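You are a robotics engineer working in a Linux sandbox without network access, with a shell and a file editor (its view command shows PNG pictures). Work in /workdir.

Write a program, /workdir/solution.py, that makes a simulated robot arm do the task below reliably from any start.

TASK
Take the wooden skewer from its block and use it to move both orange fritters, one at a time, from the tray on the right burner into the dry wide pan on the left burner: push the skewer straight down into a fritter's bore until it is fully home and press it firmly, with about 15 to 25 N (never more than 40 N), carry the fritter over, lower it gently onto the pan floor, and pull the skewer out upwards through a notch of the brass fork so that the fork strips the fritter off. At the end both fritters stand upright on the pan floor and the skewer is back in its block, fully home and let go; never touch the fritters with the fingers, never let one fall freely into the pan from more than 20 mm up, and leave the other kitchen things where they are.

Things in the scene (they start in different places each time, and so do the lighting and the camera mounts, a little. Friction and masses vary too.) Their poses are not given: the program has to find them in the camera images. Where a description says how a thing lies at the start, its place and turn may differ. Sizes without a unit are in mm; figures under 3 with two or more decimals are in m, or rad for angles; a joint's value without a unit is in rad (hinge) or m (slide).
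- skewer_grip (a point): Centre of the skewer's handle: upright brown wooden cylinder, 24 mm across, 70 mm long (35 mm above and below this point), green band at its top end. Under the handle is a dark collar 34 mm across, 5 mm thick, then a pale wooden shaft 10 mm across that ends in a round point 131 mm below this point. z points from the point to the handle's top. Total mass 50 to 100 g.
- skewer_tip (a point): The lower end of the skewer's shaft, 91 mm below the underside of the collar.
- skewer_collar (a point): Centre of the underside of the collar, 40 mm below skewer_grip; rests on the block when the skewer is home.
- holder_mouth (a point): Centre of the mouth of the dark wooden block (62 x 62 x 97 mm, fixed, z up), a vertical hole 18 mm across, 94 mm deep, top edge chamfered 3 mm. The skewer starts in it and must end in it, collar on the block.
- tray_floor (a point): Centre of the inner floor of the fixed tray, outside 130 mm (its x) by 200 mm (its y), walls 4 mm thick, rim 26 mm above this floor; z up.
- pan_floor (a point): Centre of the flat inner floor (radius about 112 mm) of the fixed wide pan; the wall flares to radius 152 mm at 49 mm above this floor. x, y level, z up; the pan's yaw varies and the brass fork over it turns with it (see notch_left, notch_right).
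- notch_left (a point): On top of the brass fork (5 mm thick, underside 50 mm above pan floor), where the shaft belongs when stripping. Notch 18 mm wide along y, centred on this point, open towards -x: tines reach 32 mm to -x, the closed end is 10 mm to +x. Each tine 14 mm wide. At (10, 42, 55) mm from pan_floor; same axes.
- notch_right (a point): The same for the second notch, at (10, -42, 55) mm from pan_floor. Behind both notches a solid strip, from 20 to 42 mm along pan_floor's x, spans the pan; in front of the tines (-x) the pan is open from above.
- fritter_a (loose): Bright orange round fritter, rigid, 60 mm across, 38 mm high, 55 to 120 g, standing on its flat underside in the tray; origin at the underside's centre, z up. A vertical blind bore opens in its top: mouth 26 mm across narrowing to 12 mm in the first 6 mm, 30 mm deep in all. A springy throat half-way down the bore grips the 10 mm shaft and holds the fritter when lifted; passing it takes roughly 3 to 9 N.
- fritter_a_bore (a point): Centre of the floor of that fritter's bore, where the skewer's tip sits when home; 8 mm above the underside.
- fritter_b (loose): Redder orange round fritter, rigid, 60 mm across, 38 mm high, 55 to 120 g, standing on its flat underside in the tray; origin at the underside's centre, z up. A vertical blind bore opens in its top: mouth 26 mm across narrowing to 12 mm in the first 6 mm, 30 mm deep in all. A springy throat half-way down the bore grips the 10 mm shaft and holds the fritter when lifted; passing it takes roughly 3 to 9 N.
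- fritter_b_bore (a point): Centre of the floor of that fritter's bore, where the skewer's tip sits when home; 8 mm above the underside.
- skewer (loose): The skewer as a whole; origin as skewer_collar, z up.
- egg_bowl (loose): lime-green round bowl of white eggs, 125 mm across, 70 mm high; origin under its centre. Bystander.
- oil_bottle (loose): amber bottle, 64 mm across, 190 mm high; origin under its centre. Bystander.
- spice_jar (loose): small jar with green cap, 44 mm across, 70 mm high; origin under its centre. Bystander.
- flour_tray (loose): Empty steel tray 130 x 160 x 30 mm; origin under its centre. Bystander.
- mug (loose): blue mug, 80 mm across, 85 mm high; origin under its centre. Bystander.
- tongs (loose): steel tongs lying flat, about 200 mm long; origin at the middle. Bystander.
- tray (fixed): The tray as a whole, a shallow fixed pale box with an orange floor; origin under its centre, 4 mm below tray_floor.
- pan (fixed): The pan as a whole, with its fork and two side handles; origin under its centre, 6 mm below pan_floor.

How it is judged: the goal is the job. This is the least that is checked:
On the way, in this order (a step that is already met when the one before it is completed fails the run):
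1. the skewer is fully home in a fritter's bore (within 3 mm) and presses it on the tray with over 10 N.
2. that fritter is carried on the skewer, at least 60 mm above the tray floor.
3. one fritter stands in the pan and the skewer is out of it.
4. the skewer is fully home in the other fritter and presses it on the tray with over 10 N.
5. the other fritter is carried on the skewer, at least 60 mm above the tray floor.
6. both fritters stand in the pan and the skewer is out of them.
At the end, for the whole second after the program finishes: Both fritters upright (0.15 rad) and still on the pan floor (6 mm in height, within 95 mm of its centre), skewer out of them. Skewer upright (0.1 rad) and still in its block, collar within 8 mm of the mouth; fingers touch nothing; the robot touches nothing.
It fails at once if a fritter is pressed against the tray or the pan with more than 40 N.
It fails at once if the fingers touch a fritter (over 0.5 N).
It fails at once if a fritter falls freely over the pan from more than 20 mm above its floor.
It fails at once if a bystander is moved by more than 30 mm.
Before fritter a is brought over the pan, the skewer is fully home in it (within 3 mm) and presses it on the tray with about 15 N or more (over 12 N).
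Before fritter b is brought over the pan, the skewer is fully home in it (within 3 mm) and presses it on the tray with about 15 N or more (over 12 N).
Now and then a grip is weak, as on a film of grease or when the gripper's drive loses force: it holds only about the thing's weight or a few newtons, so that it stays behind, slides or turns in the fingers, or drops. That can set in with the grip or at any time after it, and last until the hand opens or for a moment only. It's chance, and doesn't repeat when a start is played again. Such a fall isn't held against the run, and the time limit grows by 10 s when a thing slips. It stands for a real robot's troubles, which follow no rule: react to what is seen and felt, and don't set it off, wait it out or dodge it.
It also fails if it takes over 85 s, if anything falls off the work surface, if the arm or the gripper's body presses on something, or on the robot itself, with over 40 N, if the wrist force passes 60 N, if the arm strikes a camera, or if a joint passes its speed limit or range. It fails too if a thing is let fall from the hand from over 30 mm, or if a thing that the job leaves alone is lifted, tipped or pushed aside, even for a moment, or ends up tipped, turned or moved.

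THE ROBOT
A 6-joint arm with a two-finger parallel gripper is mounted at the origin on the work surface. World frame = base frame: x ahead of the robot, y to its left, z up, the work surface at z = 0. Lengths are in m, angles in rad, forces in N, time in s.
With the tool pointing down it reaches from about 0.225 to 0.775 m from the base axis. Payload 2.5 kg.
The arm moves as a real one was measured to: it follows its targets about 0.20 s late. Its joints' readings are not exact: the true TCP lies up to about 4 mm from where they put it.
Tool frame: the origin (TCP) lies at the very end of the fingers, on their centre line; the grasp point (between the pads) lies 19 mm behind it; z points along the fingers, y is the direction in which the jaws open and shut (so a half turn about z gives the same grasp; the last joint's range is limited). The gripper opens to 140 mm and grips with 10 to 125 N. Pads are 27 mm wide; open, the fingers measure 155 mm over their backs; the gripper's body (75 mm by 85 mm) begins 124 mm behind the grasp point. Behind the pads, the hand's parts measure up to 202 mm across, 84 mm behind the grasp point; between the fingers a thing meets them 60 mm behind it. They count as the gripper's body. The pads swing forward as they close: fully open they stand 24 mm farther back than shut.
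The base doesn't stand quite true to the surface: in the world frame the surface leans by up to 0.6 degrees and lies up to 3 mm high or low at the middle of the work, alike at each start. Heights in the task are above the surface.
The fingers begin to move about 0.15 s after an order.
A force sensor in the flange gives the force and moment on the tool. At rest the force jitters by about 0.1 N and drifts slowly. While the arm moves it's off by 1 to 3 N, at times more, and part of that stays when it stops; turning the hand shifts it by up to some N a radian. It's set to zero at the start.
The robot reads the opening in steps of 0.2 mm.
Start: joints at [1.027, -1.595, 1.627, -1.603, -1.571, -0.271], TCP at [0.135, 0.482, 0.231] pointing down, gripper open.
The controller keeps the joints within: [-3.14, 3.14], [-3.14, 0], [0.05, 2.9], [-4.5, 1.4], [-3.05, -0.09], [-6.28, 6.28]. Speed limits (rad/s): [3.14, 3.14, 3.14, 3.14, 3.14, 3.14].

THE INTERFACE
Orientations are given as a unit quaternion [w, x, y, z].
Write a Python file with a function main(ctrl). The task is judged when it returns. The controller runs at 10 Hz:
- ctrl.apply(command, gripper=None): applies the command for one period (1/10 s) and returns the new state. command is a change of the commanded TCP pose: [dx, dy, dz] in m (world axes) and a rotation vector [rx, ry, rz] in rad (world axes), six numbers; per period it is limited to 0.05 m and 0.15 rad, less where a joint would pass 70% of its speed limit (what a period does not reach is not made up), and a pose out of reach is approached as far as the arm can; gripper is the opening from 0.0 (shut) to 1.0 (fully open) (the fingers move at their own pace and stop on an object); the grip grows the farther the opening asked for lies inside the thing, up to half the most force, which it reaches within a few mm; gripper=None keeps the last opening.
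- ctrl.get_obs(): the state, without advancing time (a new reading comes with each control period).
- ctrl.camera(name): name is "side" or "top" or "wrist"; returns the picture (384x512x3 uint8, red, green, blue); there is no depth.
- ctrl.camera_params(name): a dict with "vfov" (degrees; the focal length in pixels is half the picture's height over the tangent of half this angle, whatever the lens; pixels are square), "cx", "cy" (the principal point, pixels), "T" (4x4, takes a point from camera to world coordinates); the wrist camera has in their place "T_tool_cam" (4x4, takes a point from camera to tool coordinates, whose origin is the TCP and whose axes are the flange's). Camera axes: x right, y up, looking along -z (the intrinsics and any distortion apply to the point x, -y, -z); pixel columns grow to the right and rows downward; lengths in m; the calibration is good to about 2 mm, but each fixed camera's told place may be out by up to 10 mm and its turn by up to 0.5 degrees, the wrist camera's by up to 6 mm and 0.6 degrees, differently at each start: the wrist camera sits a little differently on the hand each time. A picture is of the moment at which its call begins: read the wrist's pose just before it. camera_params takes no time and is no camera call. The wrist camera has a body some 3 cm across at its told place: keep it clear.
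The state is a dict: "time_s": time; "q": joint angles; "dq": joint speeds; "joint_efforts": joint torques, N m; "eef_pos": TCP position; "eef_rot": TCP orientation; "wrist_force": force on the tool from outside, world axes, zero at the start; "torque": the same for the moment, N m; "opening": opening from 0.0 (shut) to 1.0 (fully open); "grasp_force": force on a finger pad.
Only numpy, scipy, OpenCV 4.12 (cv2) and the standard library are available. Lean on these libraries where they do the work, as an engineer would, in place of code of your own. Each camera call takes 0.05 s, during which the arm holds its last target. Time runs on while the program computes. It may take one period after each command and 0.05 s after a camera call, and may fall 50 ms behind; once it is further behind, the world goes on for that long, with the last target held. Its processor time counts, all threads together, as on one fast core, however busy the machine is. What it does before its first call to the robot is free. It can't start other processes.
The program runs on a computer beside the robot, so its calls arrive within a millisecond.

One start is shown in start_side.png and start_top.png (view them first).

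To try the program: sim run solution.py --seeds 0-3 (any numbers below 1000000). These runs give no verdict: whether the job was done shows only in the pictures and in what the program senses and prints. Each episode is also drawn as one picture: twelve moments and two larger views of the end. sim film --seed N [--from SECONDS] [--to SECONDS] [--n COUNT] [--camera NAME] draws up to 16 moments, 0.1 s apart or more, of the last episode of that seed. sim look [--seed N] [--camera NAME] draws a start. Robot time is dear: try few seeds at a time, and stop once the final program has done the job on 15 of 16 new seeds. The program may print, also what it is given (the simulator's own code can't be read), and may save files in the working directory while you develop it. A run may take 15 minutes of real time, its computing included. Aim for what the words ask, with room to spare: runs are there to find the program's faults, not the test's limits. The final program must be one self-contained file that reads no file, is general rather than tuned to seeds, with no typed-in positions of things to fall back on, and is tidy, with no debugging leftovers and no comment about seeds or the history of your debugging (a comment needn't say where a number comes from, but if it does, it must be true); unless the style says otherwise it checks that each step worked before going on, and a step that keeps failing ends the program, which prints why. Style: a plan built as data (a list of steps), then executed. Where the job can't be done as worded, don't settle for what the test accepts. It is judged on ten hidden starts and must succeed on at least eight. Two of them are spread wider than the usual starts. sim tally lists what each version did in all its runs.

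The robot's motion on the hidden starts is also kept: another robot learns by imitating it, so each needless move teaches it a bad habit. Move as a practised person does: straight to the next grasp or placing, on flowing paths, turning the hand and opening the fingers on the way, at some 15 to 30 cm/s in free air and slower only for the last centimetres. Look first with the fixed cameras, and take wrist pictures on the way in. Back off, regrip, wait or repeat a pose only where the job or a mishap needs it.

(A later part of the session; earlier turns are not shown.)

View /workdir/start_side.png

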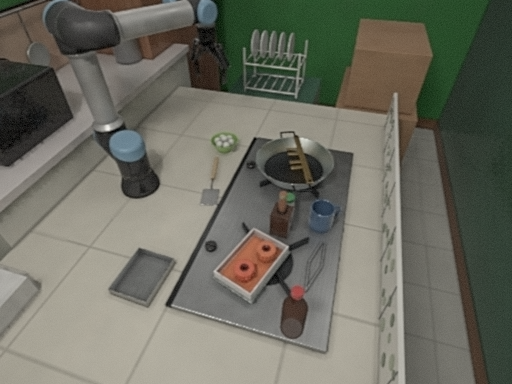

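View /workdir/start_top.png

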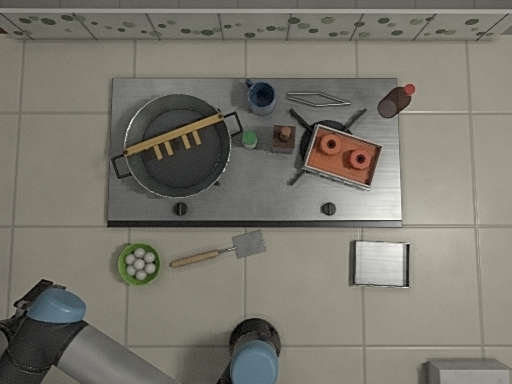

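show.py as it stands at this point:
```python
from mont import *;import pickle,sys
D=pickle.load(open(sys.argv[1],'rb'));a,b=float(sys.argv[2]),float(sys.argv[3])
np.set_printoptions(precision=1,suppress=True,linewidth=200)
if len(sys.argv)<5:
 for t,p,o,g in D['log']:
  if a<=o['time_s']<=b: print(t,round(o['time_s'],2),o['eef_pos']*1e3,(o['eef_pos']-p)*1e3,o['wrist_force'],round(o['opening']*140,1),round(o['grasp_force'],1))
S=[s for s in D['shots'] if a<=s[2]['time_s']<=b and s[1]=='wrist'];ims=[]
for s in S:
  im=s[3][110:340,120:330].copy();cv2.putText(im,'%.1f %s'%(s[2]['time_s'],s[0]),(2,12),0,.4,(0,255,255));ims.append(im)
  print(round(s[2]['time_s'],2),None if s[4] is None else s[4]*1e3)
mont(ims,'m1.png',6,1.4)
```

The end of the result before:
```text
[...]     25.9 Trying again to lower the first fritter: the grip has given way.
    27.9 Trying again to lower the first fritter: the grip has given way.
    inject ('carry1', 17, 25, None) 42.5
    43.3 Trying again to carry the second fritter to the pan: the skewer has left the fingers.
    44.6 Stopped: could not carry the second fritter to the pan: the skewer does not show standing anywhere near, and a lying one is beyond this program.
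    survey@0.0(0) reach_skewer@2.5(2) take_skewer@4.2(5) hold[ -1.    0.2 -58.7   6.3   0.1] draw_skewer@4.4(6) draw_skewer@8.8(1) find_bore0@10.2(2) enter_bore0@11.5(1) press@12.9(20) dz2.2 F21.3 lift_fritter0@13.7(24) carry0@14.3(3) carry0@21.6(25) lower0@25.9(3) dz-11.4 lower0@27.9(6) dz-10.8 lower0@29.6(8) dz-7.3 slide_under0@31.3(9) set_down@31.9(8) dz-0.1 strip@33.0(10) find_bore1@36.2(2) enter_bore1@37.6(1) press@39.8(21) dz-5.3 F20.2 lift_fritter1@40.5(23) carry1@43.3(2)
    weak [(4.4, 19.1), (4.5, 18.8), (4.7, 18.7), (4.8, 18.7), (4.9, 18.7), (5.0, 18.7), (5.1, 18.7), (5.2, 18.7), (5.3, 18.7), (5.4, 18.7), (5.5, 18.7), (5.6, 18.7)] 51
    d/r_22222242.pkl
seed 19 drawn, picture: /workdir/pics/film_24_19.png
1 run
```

```bash
cd /workdir; python3 show.py d/r_22222242.pkl 4.2 8.3 | cut -c1-100;python3 show.py d/r_22222242.pkl 14.3 28 | cut -c1-100
```

View /workdir/m1.png

View /workdir/pics/film_24_19.png

```text
draw_skewer 4.3 [513.6 -26.1 136.9] [-0.   0.  -5.6] [ 0.6 -1.  -1.2] 22.7 45.0
draw_skewer 4.4 [513.5 -26.  139.7] [ -0.2   0.1 -14.8] [ 0.7 -1.2 -1.8] 23.5 19.1
draw_skewer+ 4.55 [513.8 -26.2 149.1] [ 0.2 -0.1 -0.9] [ 0.7 -1.   0.1] 23.5 18.8
draw_skewer+ 4.7 [513.6 -26.1 150.3] [ 0. -0.  2.] [ 0.9 -1.3 -1. ] 23.5 18.7
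draw_skewer+ 4.8 [513.6 -26.1 149.2] [-0.1 -0.   4.4] [ 0.8 -1.2 -0.8] 23.5 18.7
draw_skewer+ 4.9 [513.6 -26.1 147.1] [-0.1  0.   2.3] [ 0.8 -1.1 -1. ] 23.5 18.7
draw_skewer+ 5.0 [513.6 -26.  145.6] [-0.1  0.   0.9] [ 1.  -1.3 -1.1] 23.5 18.7
draw_skewer+ 5.1 [513.6 -26.1 145. ] [-0.1  0.   1.2] [ 0.9 -1.  -0.9] 23.5 18.7
draw_skewer+ 5.2 [513.7 -26.1 144.4] [-0.1  0.   1.2] [ 1.1 -1.1 -0.5] 23.5 18.7
draw_skewer+ 5.3 [513.7 -26.1 143.7] [-0.1  0.   1.1] [ 0.9 -1.2 -0.7] 23.5 18.7
draw_skewer+ 5.4 [513.7 -26.1 143.1] [-0.1  0.   1.2] [ 1.2 -1.2 -0.8] 23.5 18.7
draw_skewer+ 5.5 [513.6 -26.  142.4] [-0.1  0.   1.1] [ 1.  -1.2 -0.7] 23.5 18.7
draw_skewer+ 5.6 [513.6 -26.1 141.8] [-0.1  0.   1.2] [ 0.8 -1.2 -0.9] 23.5 18.7
draw_skewer+ 5.7 [513.7 -26.1 141.1] [-0.1  0.   1.2] [ 0.8 -1.3 -0.8] 23.5 18.7
draw_skewer+ 5.8 [513.7 -26.1 140.5] [-0.1  0.   1.1] [ 0.5 -1.4 -0.7] 23.5 18.7
draw_skewer+ 5.9 [513.7 -26.1 139.8] [-0.1  0.   1.2] [ 0.5 -1.2 -0.6] 23.5 18.7
draw_skewer+ 6.0 [513.7 -26.  139.1] [-0.1  0.   1.1] [ 0.6 -1.6 -0.9] 23.5 18.7
draw_skewer+ 6.1 [513.7 -26.  138.5] [-0.1  0.   1.2] [ 0.8 -1.4 -0.9] 23.5 18.7
draw_skewer+ 6.2 [513.7 -26.1 137.9] [-0.1  0.   1.2] [ 0.9 -1.5 -0.9] 23.5 18.7
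draw_skewer+ 6.3 [513.7 -26.1 137.2] [-0.1  0.   1.1] [ 0.7 -1.5 -0.8] 23.5 18.7
draw_skewer+ 6.4 [513.7 -26.  136.5] [-0.   0.1  1.1] [ 0.7 -1.2  2. ] 23.5 19.0
draw_skewer+ 6.5 [513.8 -26.1 136.1] [0.1 0.  1.4] [ 1.  -1.   1.8] 23.5 18.8
draw_skewer+ 6.6 [513.8 -26.1 135.5] [0.1 0.  1.2] [ 0.7 -0.8  1.9] 23.5 18.8
draw_skewer+ 6.7 [513.8 -26.1 134.9] [0.1 0.  1.2] [ 1.  -0.5  1.8] 23.5 18.8
draw_skewer+ 6.8 [513.8 -26.  134.3] [0.1 0.  1.2] [ 0.8 -1.   2. ] 23.5 18.8
draw_skewer+ 6.9 [513.8 -26.1 133.7] [0.1 0.  1.2] [ 1.1 -0.6  1.7] 23.5 18.8
draw_skewer+ 7.0 [513.8 -26.1 133.2] [0.1 0.  0.7] [ 1.1 -1.2  1.6] 23.5 18.8
draw_skewer+ 7.1 [513.8 -26.1 132.8] [ 0.  -0.   0.3] [ 0.8 -1.  -0.1] 33.4 0.0
draw_skewer+ 7.2 [513.7 -26.1 132.6] [-0.   0.   0.1] [ 0.8 -1.3 -0.1] 56.7 0.0
draw_skewer+ 7.35 [513.6 -26.  132.6] [ 0.2  0.1 -1.3] [ 0.8 -1.4  0.1] 57.9 0.0
draw_skewer+ 7.45 [513.5 -26.1 133.2] [ 0.5  0.1 -2.1] [ 0.9 -1.5 -0.3] 57.9 0.0
draw_skewer+ 7.55 [513.3 -26.2 134.2] [ 0.5  0.1 -2.4] [ 1.  -1.4 -0.3] 48.2 0.0
draw_skewer+ 7.65 [513.  -26.2 135.5] [ 0.2  0.1 -1.2] [0.9 0.  2. ] 23.5 15.6
draw_skewer+ 7.75 [512.8 -26.2 136.1] [ 0.1  0.1 -0.5] [ 0.9 -1.5 -1.2] 22.5 60.8
draw_skewer 7.9 [512.7 -26.2 136.8] [-0.1  0.  -5.9] [ 0.8 -1.5 -1.8] 22.5 60.8
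draw_skewer 8.0 [512.6 -26.2 139.8] [ -0.2   0.1 -14.9] [ 0.8 -1.5 -2.2] 22.5 60.8
draw_skewer 8.15 [512.8 -26.2 150.3] [ -0.1   0.  -22.3] [ 0.9 -1.1 -1.8] 22.5 60.8
draw_skewer 8.25 [512.9 -26.3 161.5] [ -0.1  -0.  -29.1] [ 0.8 -1.3 -1.6] 22.5 60.8
4.4 [ -1.    0.2 -58.7   6.3   0.1]
4.55 [ -1.    0.2 -58.7   6.3   0.1]
7.2 None
7.75 None
8.0 [ -0.7   0.1 -59.5   6.6   0.2]
8.25 [ -0.7   0.1 -59.5   6.6   0.2]
carry0 14.35 [542.6 -83.2 262.8] [  1.6 -50.   -0.1] [ 0.8 -2.5 -0.1] 15.1 0.0
carry0+ 14.45 [542.2 -58.7 263. ] [  0.7 -10.5   0.1] [0.6 0.8 0. ] 11.9 0.0
carry0+ 14.55 [541.7 -49.7 263.1] [ 0.3 -1.5  0.2] [ 0.6 -0.7 -0.5] 11.9 0.0
carry0+ 14.65 [541.5 -48.4 263. ] [ 0.1 -0.2  0.1] [ 0.5 -1.4 -0.4] 11.9 0.0
carry0+ 14.75 [541.5 -48.3 262.9] [ 0.  -0.1  0. ] [ 0.6 -1.6 -0.3] 21.9 0.0
carry0+ 14.85 [541.5 -48.2 262.9] [-0. -0. -0.] [ 0.6 -1.5 -0.2] 46.8 0.0
carry0+ 14.95 [541.4 -48.2 262.9] [-0. -0. -0.] [ 0.6 -1.5 -0.3] 57.9 0.0
carry0+ 15.15 [541.4 -48.2 262.9] [-0. -0. -0.] [ 0.8 -1.6 -0.4] 57.9 0.0
carry0+ 15.25 [541.5 -48.5 263. ] [-0.1  5.6  0. ] [ 0.7 -1.  -0. ] 57.9 0.0
carry0+ 15.4 [541.6 -52.7 262.9] [-0.3 13.5  0. ] [ 0.9 -0.7 -0.1] 57.9 0.0
carry0+ 15.5 [541.8 -59.7 263. ] [-0.6 24.5  0. ] [1.2 0.3 0. ] 57.9 0.0
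carry0+ 15.65 [542.3 -76.8 262.9] [-0.6 25.4  0. ] [ 1.1 -0.2  0. ] 57.9 0.0
carry0+ 15.75 [542.8 -90.  263. ] [-0.7 30.2  0. ] [ 1.5 -0.9  0.4] 57.9 0.0
carry0+ 15.9 [ 543.4 -111.2  262.9] [-0.3 23.5 -0.1] [ 0.8 -0.8 -0. ] 57.9 0.0
carry0+ 16.0 [ 543.6 -123.4  262.9] [-0.2 19.9 -0. ] [ 1.2 -1.  -0.5] 57.9 0.0
carry0+ 16.15 [ 543.8 -137.5  262.9] [ 0.1  8.4 -0. ] [ 0.4 -1.4 -0.5] 57.9 0.0
carry0+ 16.25 [ 543.7 -142.2  262.6] [0.1 3.7 5.6] [ 0.6 -1.1  0.2] 57.9 0.0
carry0+ 16.4 [ 543.7 -145.   258.4] [ 0.1  0.8 13.5] [ 0.5 -1.3  0.7] 57.9 0.0
carry0+ 16.5 [ 543.9 -145.6  251.5] [ 0.2  0.  24.5] [ 1.2 -1.7  0.7] 57.9 0.0
carry0+ 16.65 [ 543.9 -145.7  234.4] [ 0.1 -0.5 23.8] [ 1.  -1.2  0.5] 57.9 0.0
carry0+ 16.75 [ 544.  -145.5  222.1] [ 0.2 -0.7 25.8] [ 1.  -1.7  0.2] 57.9 0.0
carry0+ 16.85 [ 544.1 -145.3  208.3] [ 0.1 -0.7 24.4] [ 0.3 -1.5 -0.4] 57.9 0.0
carry0+ 16.95 [ 544.1 -145.   195.2] [ 0.1 -0.4 21.3] [ 0.5 -1.  -0.3] 57.9 0.0
carry0+ 17.05 [ 544.  -144.8  183.7] [ 0.1 -0.2 15.8] [ 0.7 -1.3 -0.7] 57.9 0.0
carry0+ 17.15 [ 544.  -144.7  175.1] [ 0.  -0.1  9.2] [ 1.1 -1.5 -0.5] 57.9 0.0
carry0+ 17.25 [ 543.9 -144.6  169.8] [-0.   0.   3.9] [ 0.9 -1.2 -0.5] 57.9 0.0
carry0+ 17.35 [ 543.9 -144.6  167.4] [-0.1  0.   1.5] [ 0.9 -1.2 -0.8] 57.9 0.0
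carry0+ 17.45 [ 543.9 -144.6  166.5] [-0.  -0.   0.5] [ 0.7 -1.2 -0.3] 48.2 0.0
carry0+ 17.55 [ 544.1 -146.   166.6] [ 0.2 -1.4  0.7] [  0.6 -21.3   4.3] 26.1 59.4
carry0+ 17.7 [ 544.3 -148.   167.2] [ 0.3 -3.   1. ] [  1.5 -19.5   3.3] 24.7 59.5
carry0+ 17.8 [ 544.1 -146.3  166.6] [ 0.1 -1.3  0.5] [ 1.2 -0.2 -0.3] 34.6 0.0
carry0+ 17.9 [ 544.  -145.   166.1] [-0. -0. -0.] [ 0.7 -1.6 -0.3] 57.1 0.0
carry0+ 18.05 [ 543.9 -145.   166.1] [ 0.6 -0.1 -0.1] [ 1.  -1.6 -0.2] 57.9 0.0
carry0+ 18.15 [ 543.6 -145.   166.2] [ 1.1 -0.2 -0.1] [ 1.2 -1.5 -0.3] 57.9 0.0
carry0+ 18.25 [ 543.1 -144.8  166.2] [ 1.2 -0.3 -0.1] [ 1.  -1.7 -0.6] 48.2 0.0
carry0+ 18.35 [ 542.6 -146.1  166.7] [ 0.7 -1.5  0.4] [  0.5 -25.1   3.6] 25.9 59.8
carry0 18.5 [ 542.3 -147.8  167.8] [ 0.5 -3.2 -7.8] [  2.9 -19.   -0.1] 24.7 59.4
carry0 18.6 [ 541.9 -148.6  172.1] [ -0.   -4.  -22.2] [  2.8 -24.9  -9.6] 23.5 61.2
carry0 18.7 [ 541.9 -148.3  183.7] [ -0.   -3.7 -38.6] [  2.  -20.2  -5.5] 23.3 60.7
carry0 18.85 [ 542.4 -145.1  210.4] [ -2.5  -0.5 -37.9] [ 0.3 -0.5 -2.8] 22.5 60.8
carry0 18.95 [ 543.9 -144.4  229.7] [ -5.1  -9.2 -35.3] [-0.4 -2.2 -1.8] 22.5 60.8
carry0 19.1 [ 548.  -138.   254.6] [ -4.  -21.4 -17.5] [ 1.5 -2.4 -1.6] 22.5 60.8
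carry0 19.2 [ 550.3 -127.   263.9] [ -1.4 -38.4  -8.3] [ 2.1 -2.9 -1.2] 22.5 60.8
carry0 19.35 [ 551.8 -100.2  270. ] [  1.8 -39.5  -2.4] [ 1.2 -2.1 -1.7] 22.5 60.8
carry0 19.45 [551.3 -79.5 271.3] [  2.2 -46.9  -1.4] [ 0.4 -2.2 -1.4] 22.5 60.8
carry0 19.6 [550.2 -46.2 272.4] [  1.9 -41.5  -0.5] [ 1.2 -1.  -1.8] 22.5 60.8
carry0 19.7 [549.5 -24.3 272.5] [  2.  -47.6  -0.6] [ 1.5 -1.9 -2.7] 22.5 60.8
carry0 19.85 [548.4   9.6 272.9] [  1.8 -41.7  -0.5] [ 1.1 -2.9 -1.6] 22.5 60.8
carry0 19.95 [547.8  31.6 273. ] [  2.1 -47.7  -0.5] [ 1.2 -2.5 -2. ] 22.5 60.8
carry0 20.1 [546.8  65.5 273.3] [  1.9 -41.8  -0.4] [ 0.8 -1.6 -3. ] 22.5 60.8
carry0 20.2 [546.1  87.5 273.5] [  2.1 -47.8  -0.5] [ 2.1 -2.1 -2.1] 22.5 60.8
carry0 20.35 [545.  121.4 273.8] [  1.8 -41.9  -0.4] [ 0.3 -1.6 -1.5] 22.5 60.8
carry0 20.45 [544.5 143.4 273.9] [  2.1 -47.9  -0.5] [ 1.1 -1.6 -1.8] 22.5 60.8
carry0 20.6 [543.4 177.3 274.2] [  1.9 -41.9  -0.4] [-0.1 -1.1 -1.8] 22.5 60.8
carry0 20.7 [542.8 199.3 274.4] [  2.3 -47.9  -0.4] [-0.1 -2.  -2.6] 22.5 60.8
carry0 20.85 [541.6 233.2 274.6] [  2.1 -42.   -0.4] [ 0.4 -1.8 -1.9] 22.5 60.8
carry0 20.95 [540.8 255.1 274.9] [  2.3 -44.9  -0.4] [ 0.7 -1.5 -2. ] 22.5 60.8
carry0 21.1 [539.5 286.6 274.8] [  1.6 -28.9   4.2] [ 1.2 -1.3 -1.2] 22.5 60.8
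carry0 21.2 [538.9 301.8 272.6] [  1.1 -19.8  11.2] [ 0.6 -0.5 -1. ] 22.5 60.8
carry0 21.35 [538.  316.1 264.4] [ 0.2 -5.5 17. ] [ 0.7 -1.3 -1.1] 22.5 60.8
carry0 21.45 [538.  319.6 255.8] [ 0.2 -1.7 22.4] [ 0.5 -1.6 -1.4] 22.5 60.8
carry0 21.6 [537.9 320.9 239.9] [-0.1  0.3 17.6] [ 0.8 -1.5 -2.2] 22.5 60.8
lower0 21.7 [538.  320.8 230.7] [-0.1  0.7 15.7] [ 1.3 -1.  -2.2] 22.5 60.8
lower0 21.85 [538.  320.3 219.4] [-0.2  0.6  8.2] [ 1.1 -1.3 -2.4] 22.5 60.8
lower0 21.95 [538.1 320.  214.8] [-0.1  0.3  6.5] [ 1.2 -1.7 -1.9] 22.5 60.8
lower0 22.1 [538.1 319.8 209.9] [-0.1  0.1  4.7] [ 1.  -1.1 -2.1] 22.5 60.8
lower0 22.2 [538.1 319.8 207.3] [-0.   0.1  5.1] [ 1.2 -1.5 -2. ] 22.5 60.8
lower0 22.35 [538.1 319.7 203.6] [-0.1  0.   4.4] [ 0.8 -1.4 -1.8] 22.5 60.8
lower0 22.45 [538.1 319.7 201.2] [-0.1  0.   5. ] [ 0.7 -1.3 -1.6] 22.5 60.8
lower0 22.6 [538.1 319.7 197.5] [-0.1 -0.   4.3] [ 0.9 -1.5 -1.5] 22.5 60.8
lower0 22.7 [538.1 319.7 195.2] [-0.  -0.1  5. ] [ 1.1 -1.4 -1.8] 22.5 60.8
lower0 22.85 [538.1 319.7 191.5] [-0.1 -0.   4. ] [ 1.2 -0.9 -1.5] 22.5 60.8
lower0 22.95 [538.1 319.7 189.3] [-0.1 -0.   4.1] [ 1.  -1.4 -1.5] 22.5 60.8
lower0 23.05 [538.  319.7 187.2] [-0.1 -0.   2. ] [ 0.7 -1.3 -2. ] 22.5 60.8
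lower0 23.15 [538.1 319.7 185.9] [-0.1 -0.   0.6] [ 1.  -1.3 -1.7] 22.5 60.8
lower0 23.25 [538.1 319.7 185.3] [-0.1 -0.   1.2] [ 0.9 -1.4 -1.6] 22.5 60.8
lower0 23.35 [538.1 319.7 184.6] [-0.1  0.   1.2] [ 0.9 -1.4 -1.8] 22.5 60.8
lower0 23.45 [538.1 319.7 183.9] [-0.1 -0.   1.1] [ 1.1 -1.4 -1.7] 22.5 60.8
lower0 23.55 [538.1 319.7 183.2] [-0.1 -0.   1.1] [ 1.  -1.5 -1.8] 22.5 60.8
lower0 23.65 [538.1 319.7 182.6] [-0.1 -0.   1.1] [ 1.  -1.3 -1.9] 22.5 60.8
lower0 23.75 [538.1 319.7 181.9] [-0.1 -0.   1.1] [ 1.2 -1.4 -1.3] 22.5 60.8
lower0 23.85 [538.1 319.7 181.2] [-0.1 -0.   1.1] [ 0.9 -1.3 -1.9] 22.5 60.8
lower0 23.95 [538.1 319.7 180.5] [-0.1 -0.   1.1] [ 1.  -1.3 -1.4] 22.5 60.8
lower0 24.05 [538.1 319.7 179.8] [-0.1 -0.   1.2] [ 1.  -1.1 -1.7] 22.5 60.8
lower0 24.15 [538.1 319.7 179.1] [-0.1  0.   1.1] [ 0.9 -1.3 -2. ] 22.5 60.8
lower0 24.25 [538.1 319.7 178.4] [-0.1 -0.   1.1] [ 0.8 -1.  -1.7] 22.5 60.8
lower0 24.35 [538.1 319.7 177.7] [-0.1 -0.   1.1] [ 1.2 -1.3 -2. ] 22.5 60.8
lower0 24.45 [538.1 319.7 177.1] [-0.1  0.   1.1] [ 0.9 -1.3 -1.9] 22.5 60.8
lower0 24.55 [538.1 319.7 176.4] [-0.1 -0.   1.1] [ 0.9 -1.1 -1.9] 22.5 60.8
lower0 24.65 [538.1 319.7 175.7] [-0.1  0.   1.1] [ 1.1 -1.1 -1.9] 22.5 60.8
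lower0 24.75 [538.1 319.7 175. ] [-0.1  0.   1.1] [ 0.8 -1.4 -2.1] 22.5 60.8
lower0 24.85 [538.1 319.7 174.4] [-0.1 -0.   1.1] [ 0.8 -1.4 -1.7] 22.5 60.8
lower0 24.95 [538.1 319.7 173.6] [-0.1 -0.   1.1] [ 0.9 -1.3 -1.3] 22.5 60.8
lower0 25.05 [538.1 319.7 173. ] [-0.1 -0.   1.2] [ 0.8 -1.  -1.5] 22.5 60.8
lower0 25.15 [538.1 319.7 172.3] [-0.1 -0.   1.1] [ 0.6 -1.1 -1.5] 22.5 60.8
lower0 25.25 [538.1 319.7 171.6] [-0.1 -0.   1.1] [ 1.1 -1.  -1.6] 22.5 60.8
lower0 25.35 [538.1 319.7 170.9] [-0.1 -0.   1.1] [ 0.9 -1.2 -1.5] 22.5 60.8
lower0 25.45 [538.1 319.7 170.2] [-0.1 -0.   1.1] [ 0.7 -1.1 -1.8] 22.5 60.8
lower0 25.55 [538.1 319.7 169.5] [-0.1 -0.   1.1] [ 0.6 -1.4 -1.4] 22.5 60.8
lower0 25.65 [538.1 319.7 168.9] [-0.1 -0.   1.1] [ 0.7 -1.4 -1.3] 22.5 60.8
lower0 25.75 [538.1 319.7 168.4] [-0.  -0.   1.3] [ 0.6 -1.8  1.1] 22.5 60.9
lower0 25.85 [538.1 319.7 167.8] [-0.1  0.  -0.8] [ 0.4 -1.4  0.8] 22.5 60.9
lower0+ 26.0 [538.1 319.7 168.1] [-0.1 -0.  -0.3] [ 0.8 -1.4 -1.7] 22.5 60.9
lower0+ 26.1 [538.1 319.7 168.3] [-0.  -0.  -0.1] [ 0.8 -1.2 -0.1] 32.4 0.0
lower0+ 26.2 [538.1 319.7 168.4] [-0.  0. -0.] [ 1.2 -1.3 -0. ] 56.5 0.0
lower0+ 26.35 [538.2 319.5 168.2] [0.4 2.9 2.3] [ 1.3 -1.4 -0.1] 57.9 0.0
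lower0+ 26.45 [538.2 318.1 167. ] [0.8 4.7 3.8] [ 1.5 -1.4 -0.1] 57.9 0.0
lower0+ 26.55 [537.9 315.7 165. ] [0.9 5.6 4.5] [ 1.2 -1.   0.3] 57.9 0.0
lower0+ 26.65 [537.4 313.  162.7] [0.5 3.  2.3] [ 0.7 -1.5 -0.1] 57.9 0.0
lower0+ 26.75 [537.  311.2 161.4] [0.1 1.3 1. ] [ 1.  -1.1  0.3] 57.9 0.0
lower0+ 26.85 [536.9 310.5 160.8] [-0.   0.5  0.4] [ 1.2 -0.8 -0.1] 48.2 0.0
lower0+ 26.95 [537.  310.5 160.7] [0.1 0.6 0.3] [1.2 7.4 0.7] 23.7 14.7
lower0+ 27.05 [536.9 310.1 160.5] [-0.   0.1  0.1] [ 0.7 -1.2  0.5] 22.7 61.1
lower0 27.2 [537.  310.  160.4] [0.  0.  1.7] [ 0.7 -1.7  0.3] 22.9 45.4
lower0 27.3 [537.  310.  159.6] [0.  0.  1.1] [ 0.7 -1.3  0.3] 23.9 3.9
lower0 27.4 [536.9 310.  159. ] [0.  0.  1.2] [ 0.9 -1.1  0. ] 23.9 3.4
lower0 27.5 [536.9 310.  158.4] [0.  0.  1.2] [ 1.  -1.1  0.1] 23.9 3.4
lower0 27.6 [536.9 310.  157.8] [0.  0.  1.1] [ 1.2 -1.3  0. ] 23.9 3.4
lower0 27.7 [536.9 310.  157.2] [0.  0.  1.2] [ 1.4 -1.1  0.3] 23.9 3.4
lower0 27.8 [537.1 310.  156.8] [0.1 0.1 1.4] [ 0.7 -1.4  4.6] 23.9 4.0
lower0 27.9 [537.2 310.  156.6] [ 0.3  0.1 -0.5] [ 0.7 -1.5  6.6] 23.9 4.3
14.95 None
15.25 None
15.5 None
15.75 None
16.0 None
16.25 None
16.5 None
17.55 None
17.9 None
18.35 None
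18.7 [ -0.8  -2.3 -58.6  21.7  73.1]
18.95 [ -6.1  -2.2 -49.5 115.9  72.5]
19.2 [ -7.1  -2.  -46.2  93.9  71.4]
19.45 [ -7.1  -2.  -46.2  93.9  71.4]
19.7 [ -7.1  -2.  -46.2  93.9  71.4]
19.95 [ -7.1  -2.  -46.2  93.9  71.4]
20.2 [ -7.1  -2.  -46.2  93.9  71.4]
20.45 [ -7.1  -2.  -46.2  93.9  71.4]
20.7 [ -7.1  -2.  -46.2  93.9  71.4]
20.95 [ -7.1  -2.  -46.2  93.9  71.4]
21.2 [ -7.1  -2.  -46.2  93.9  71.4]
21.45 [ -7.1  -2.  -46.2  93.9  71.4]
21.7 [ -7.1  -2.  -46.2  93.9  71.4]
21.95 [ -7.1  -2.  -46.2  93.9  71.4]
22.2 [ -7.1  -2.  -46.2  93.9  71.4]
22.45 [ -7.1  -2.  -46.2  93.9  71.4]
22.7 [ -7.1  -2.  -46.2  93.9  71.4]
25.85 [ -7.1  -2.  -46.2  93.9  71.4]
26.2 None
27.05 None
27.9 [  1.8  -0.7 -58.9  -1.3   3.2]
```

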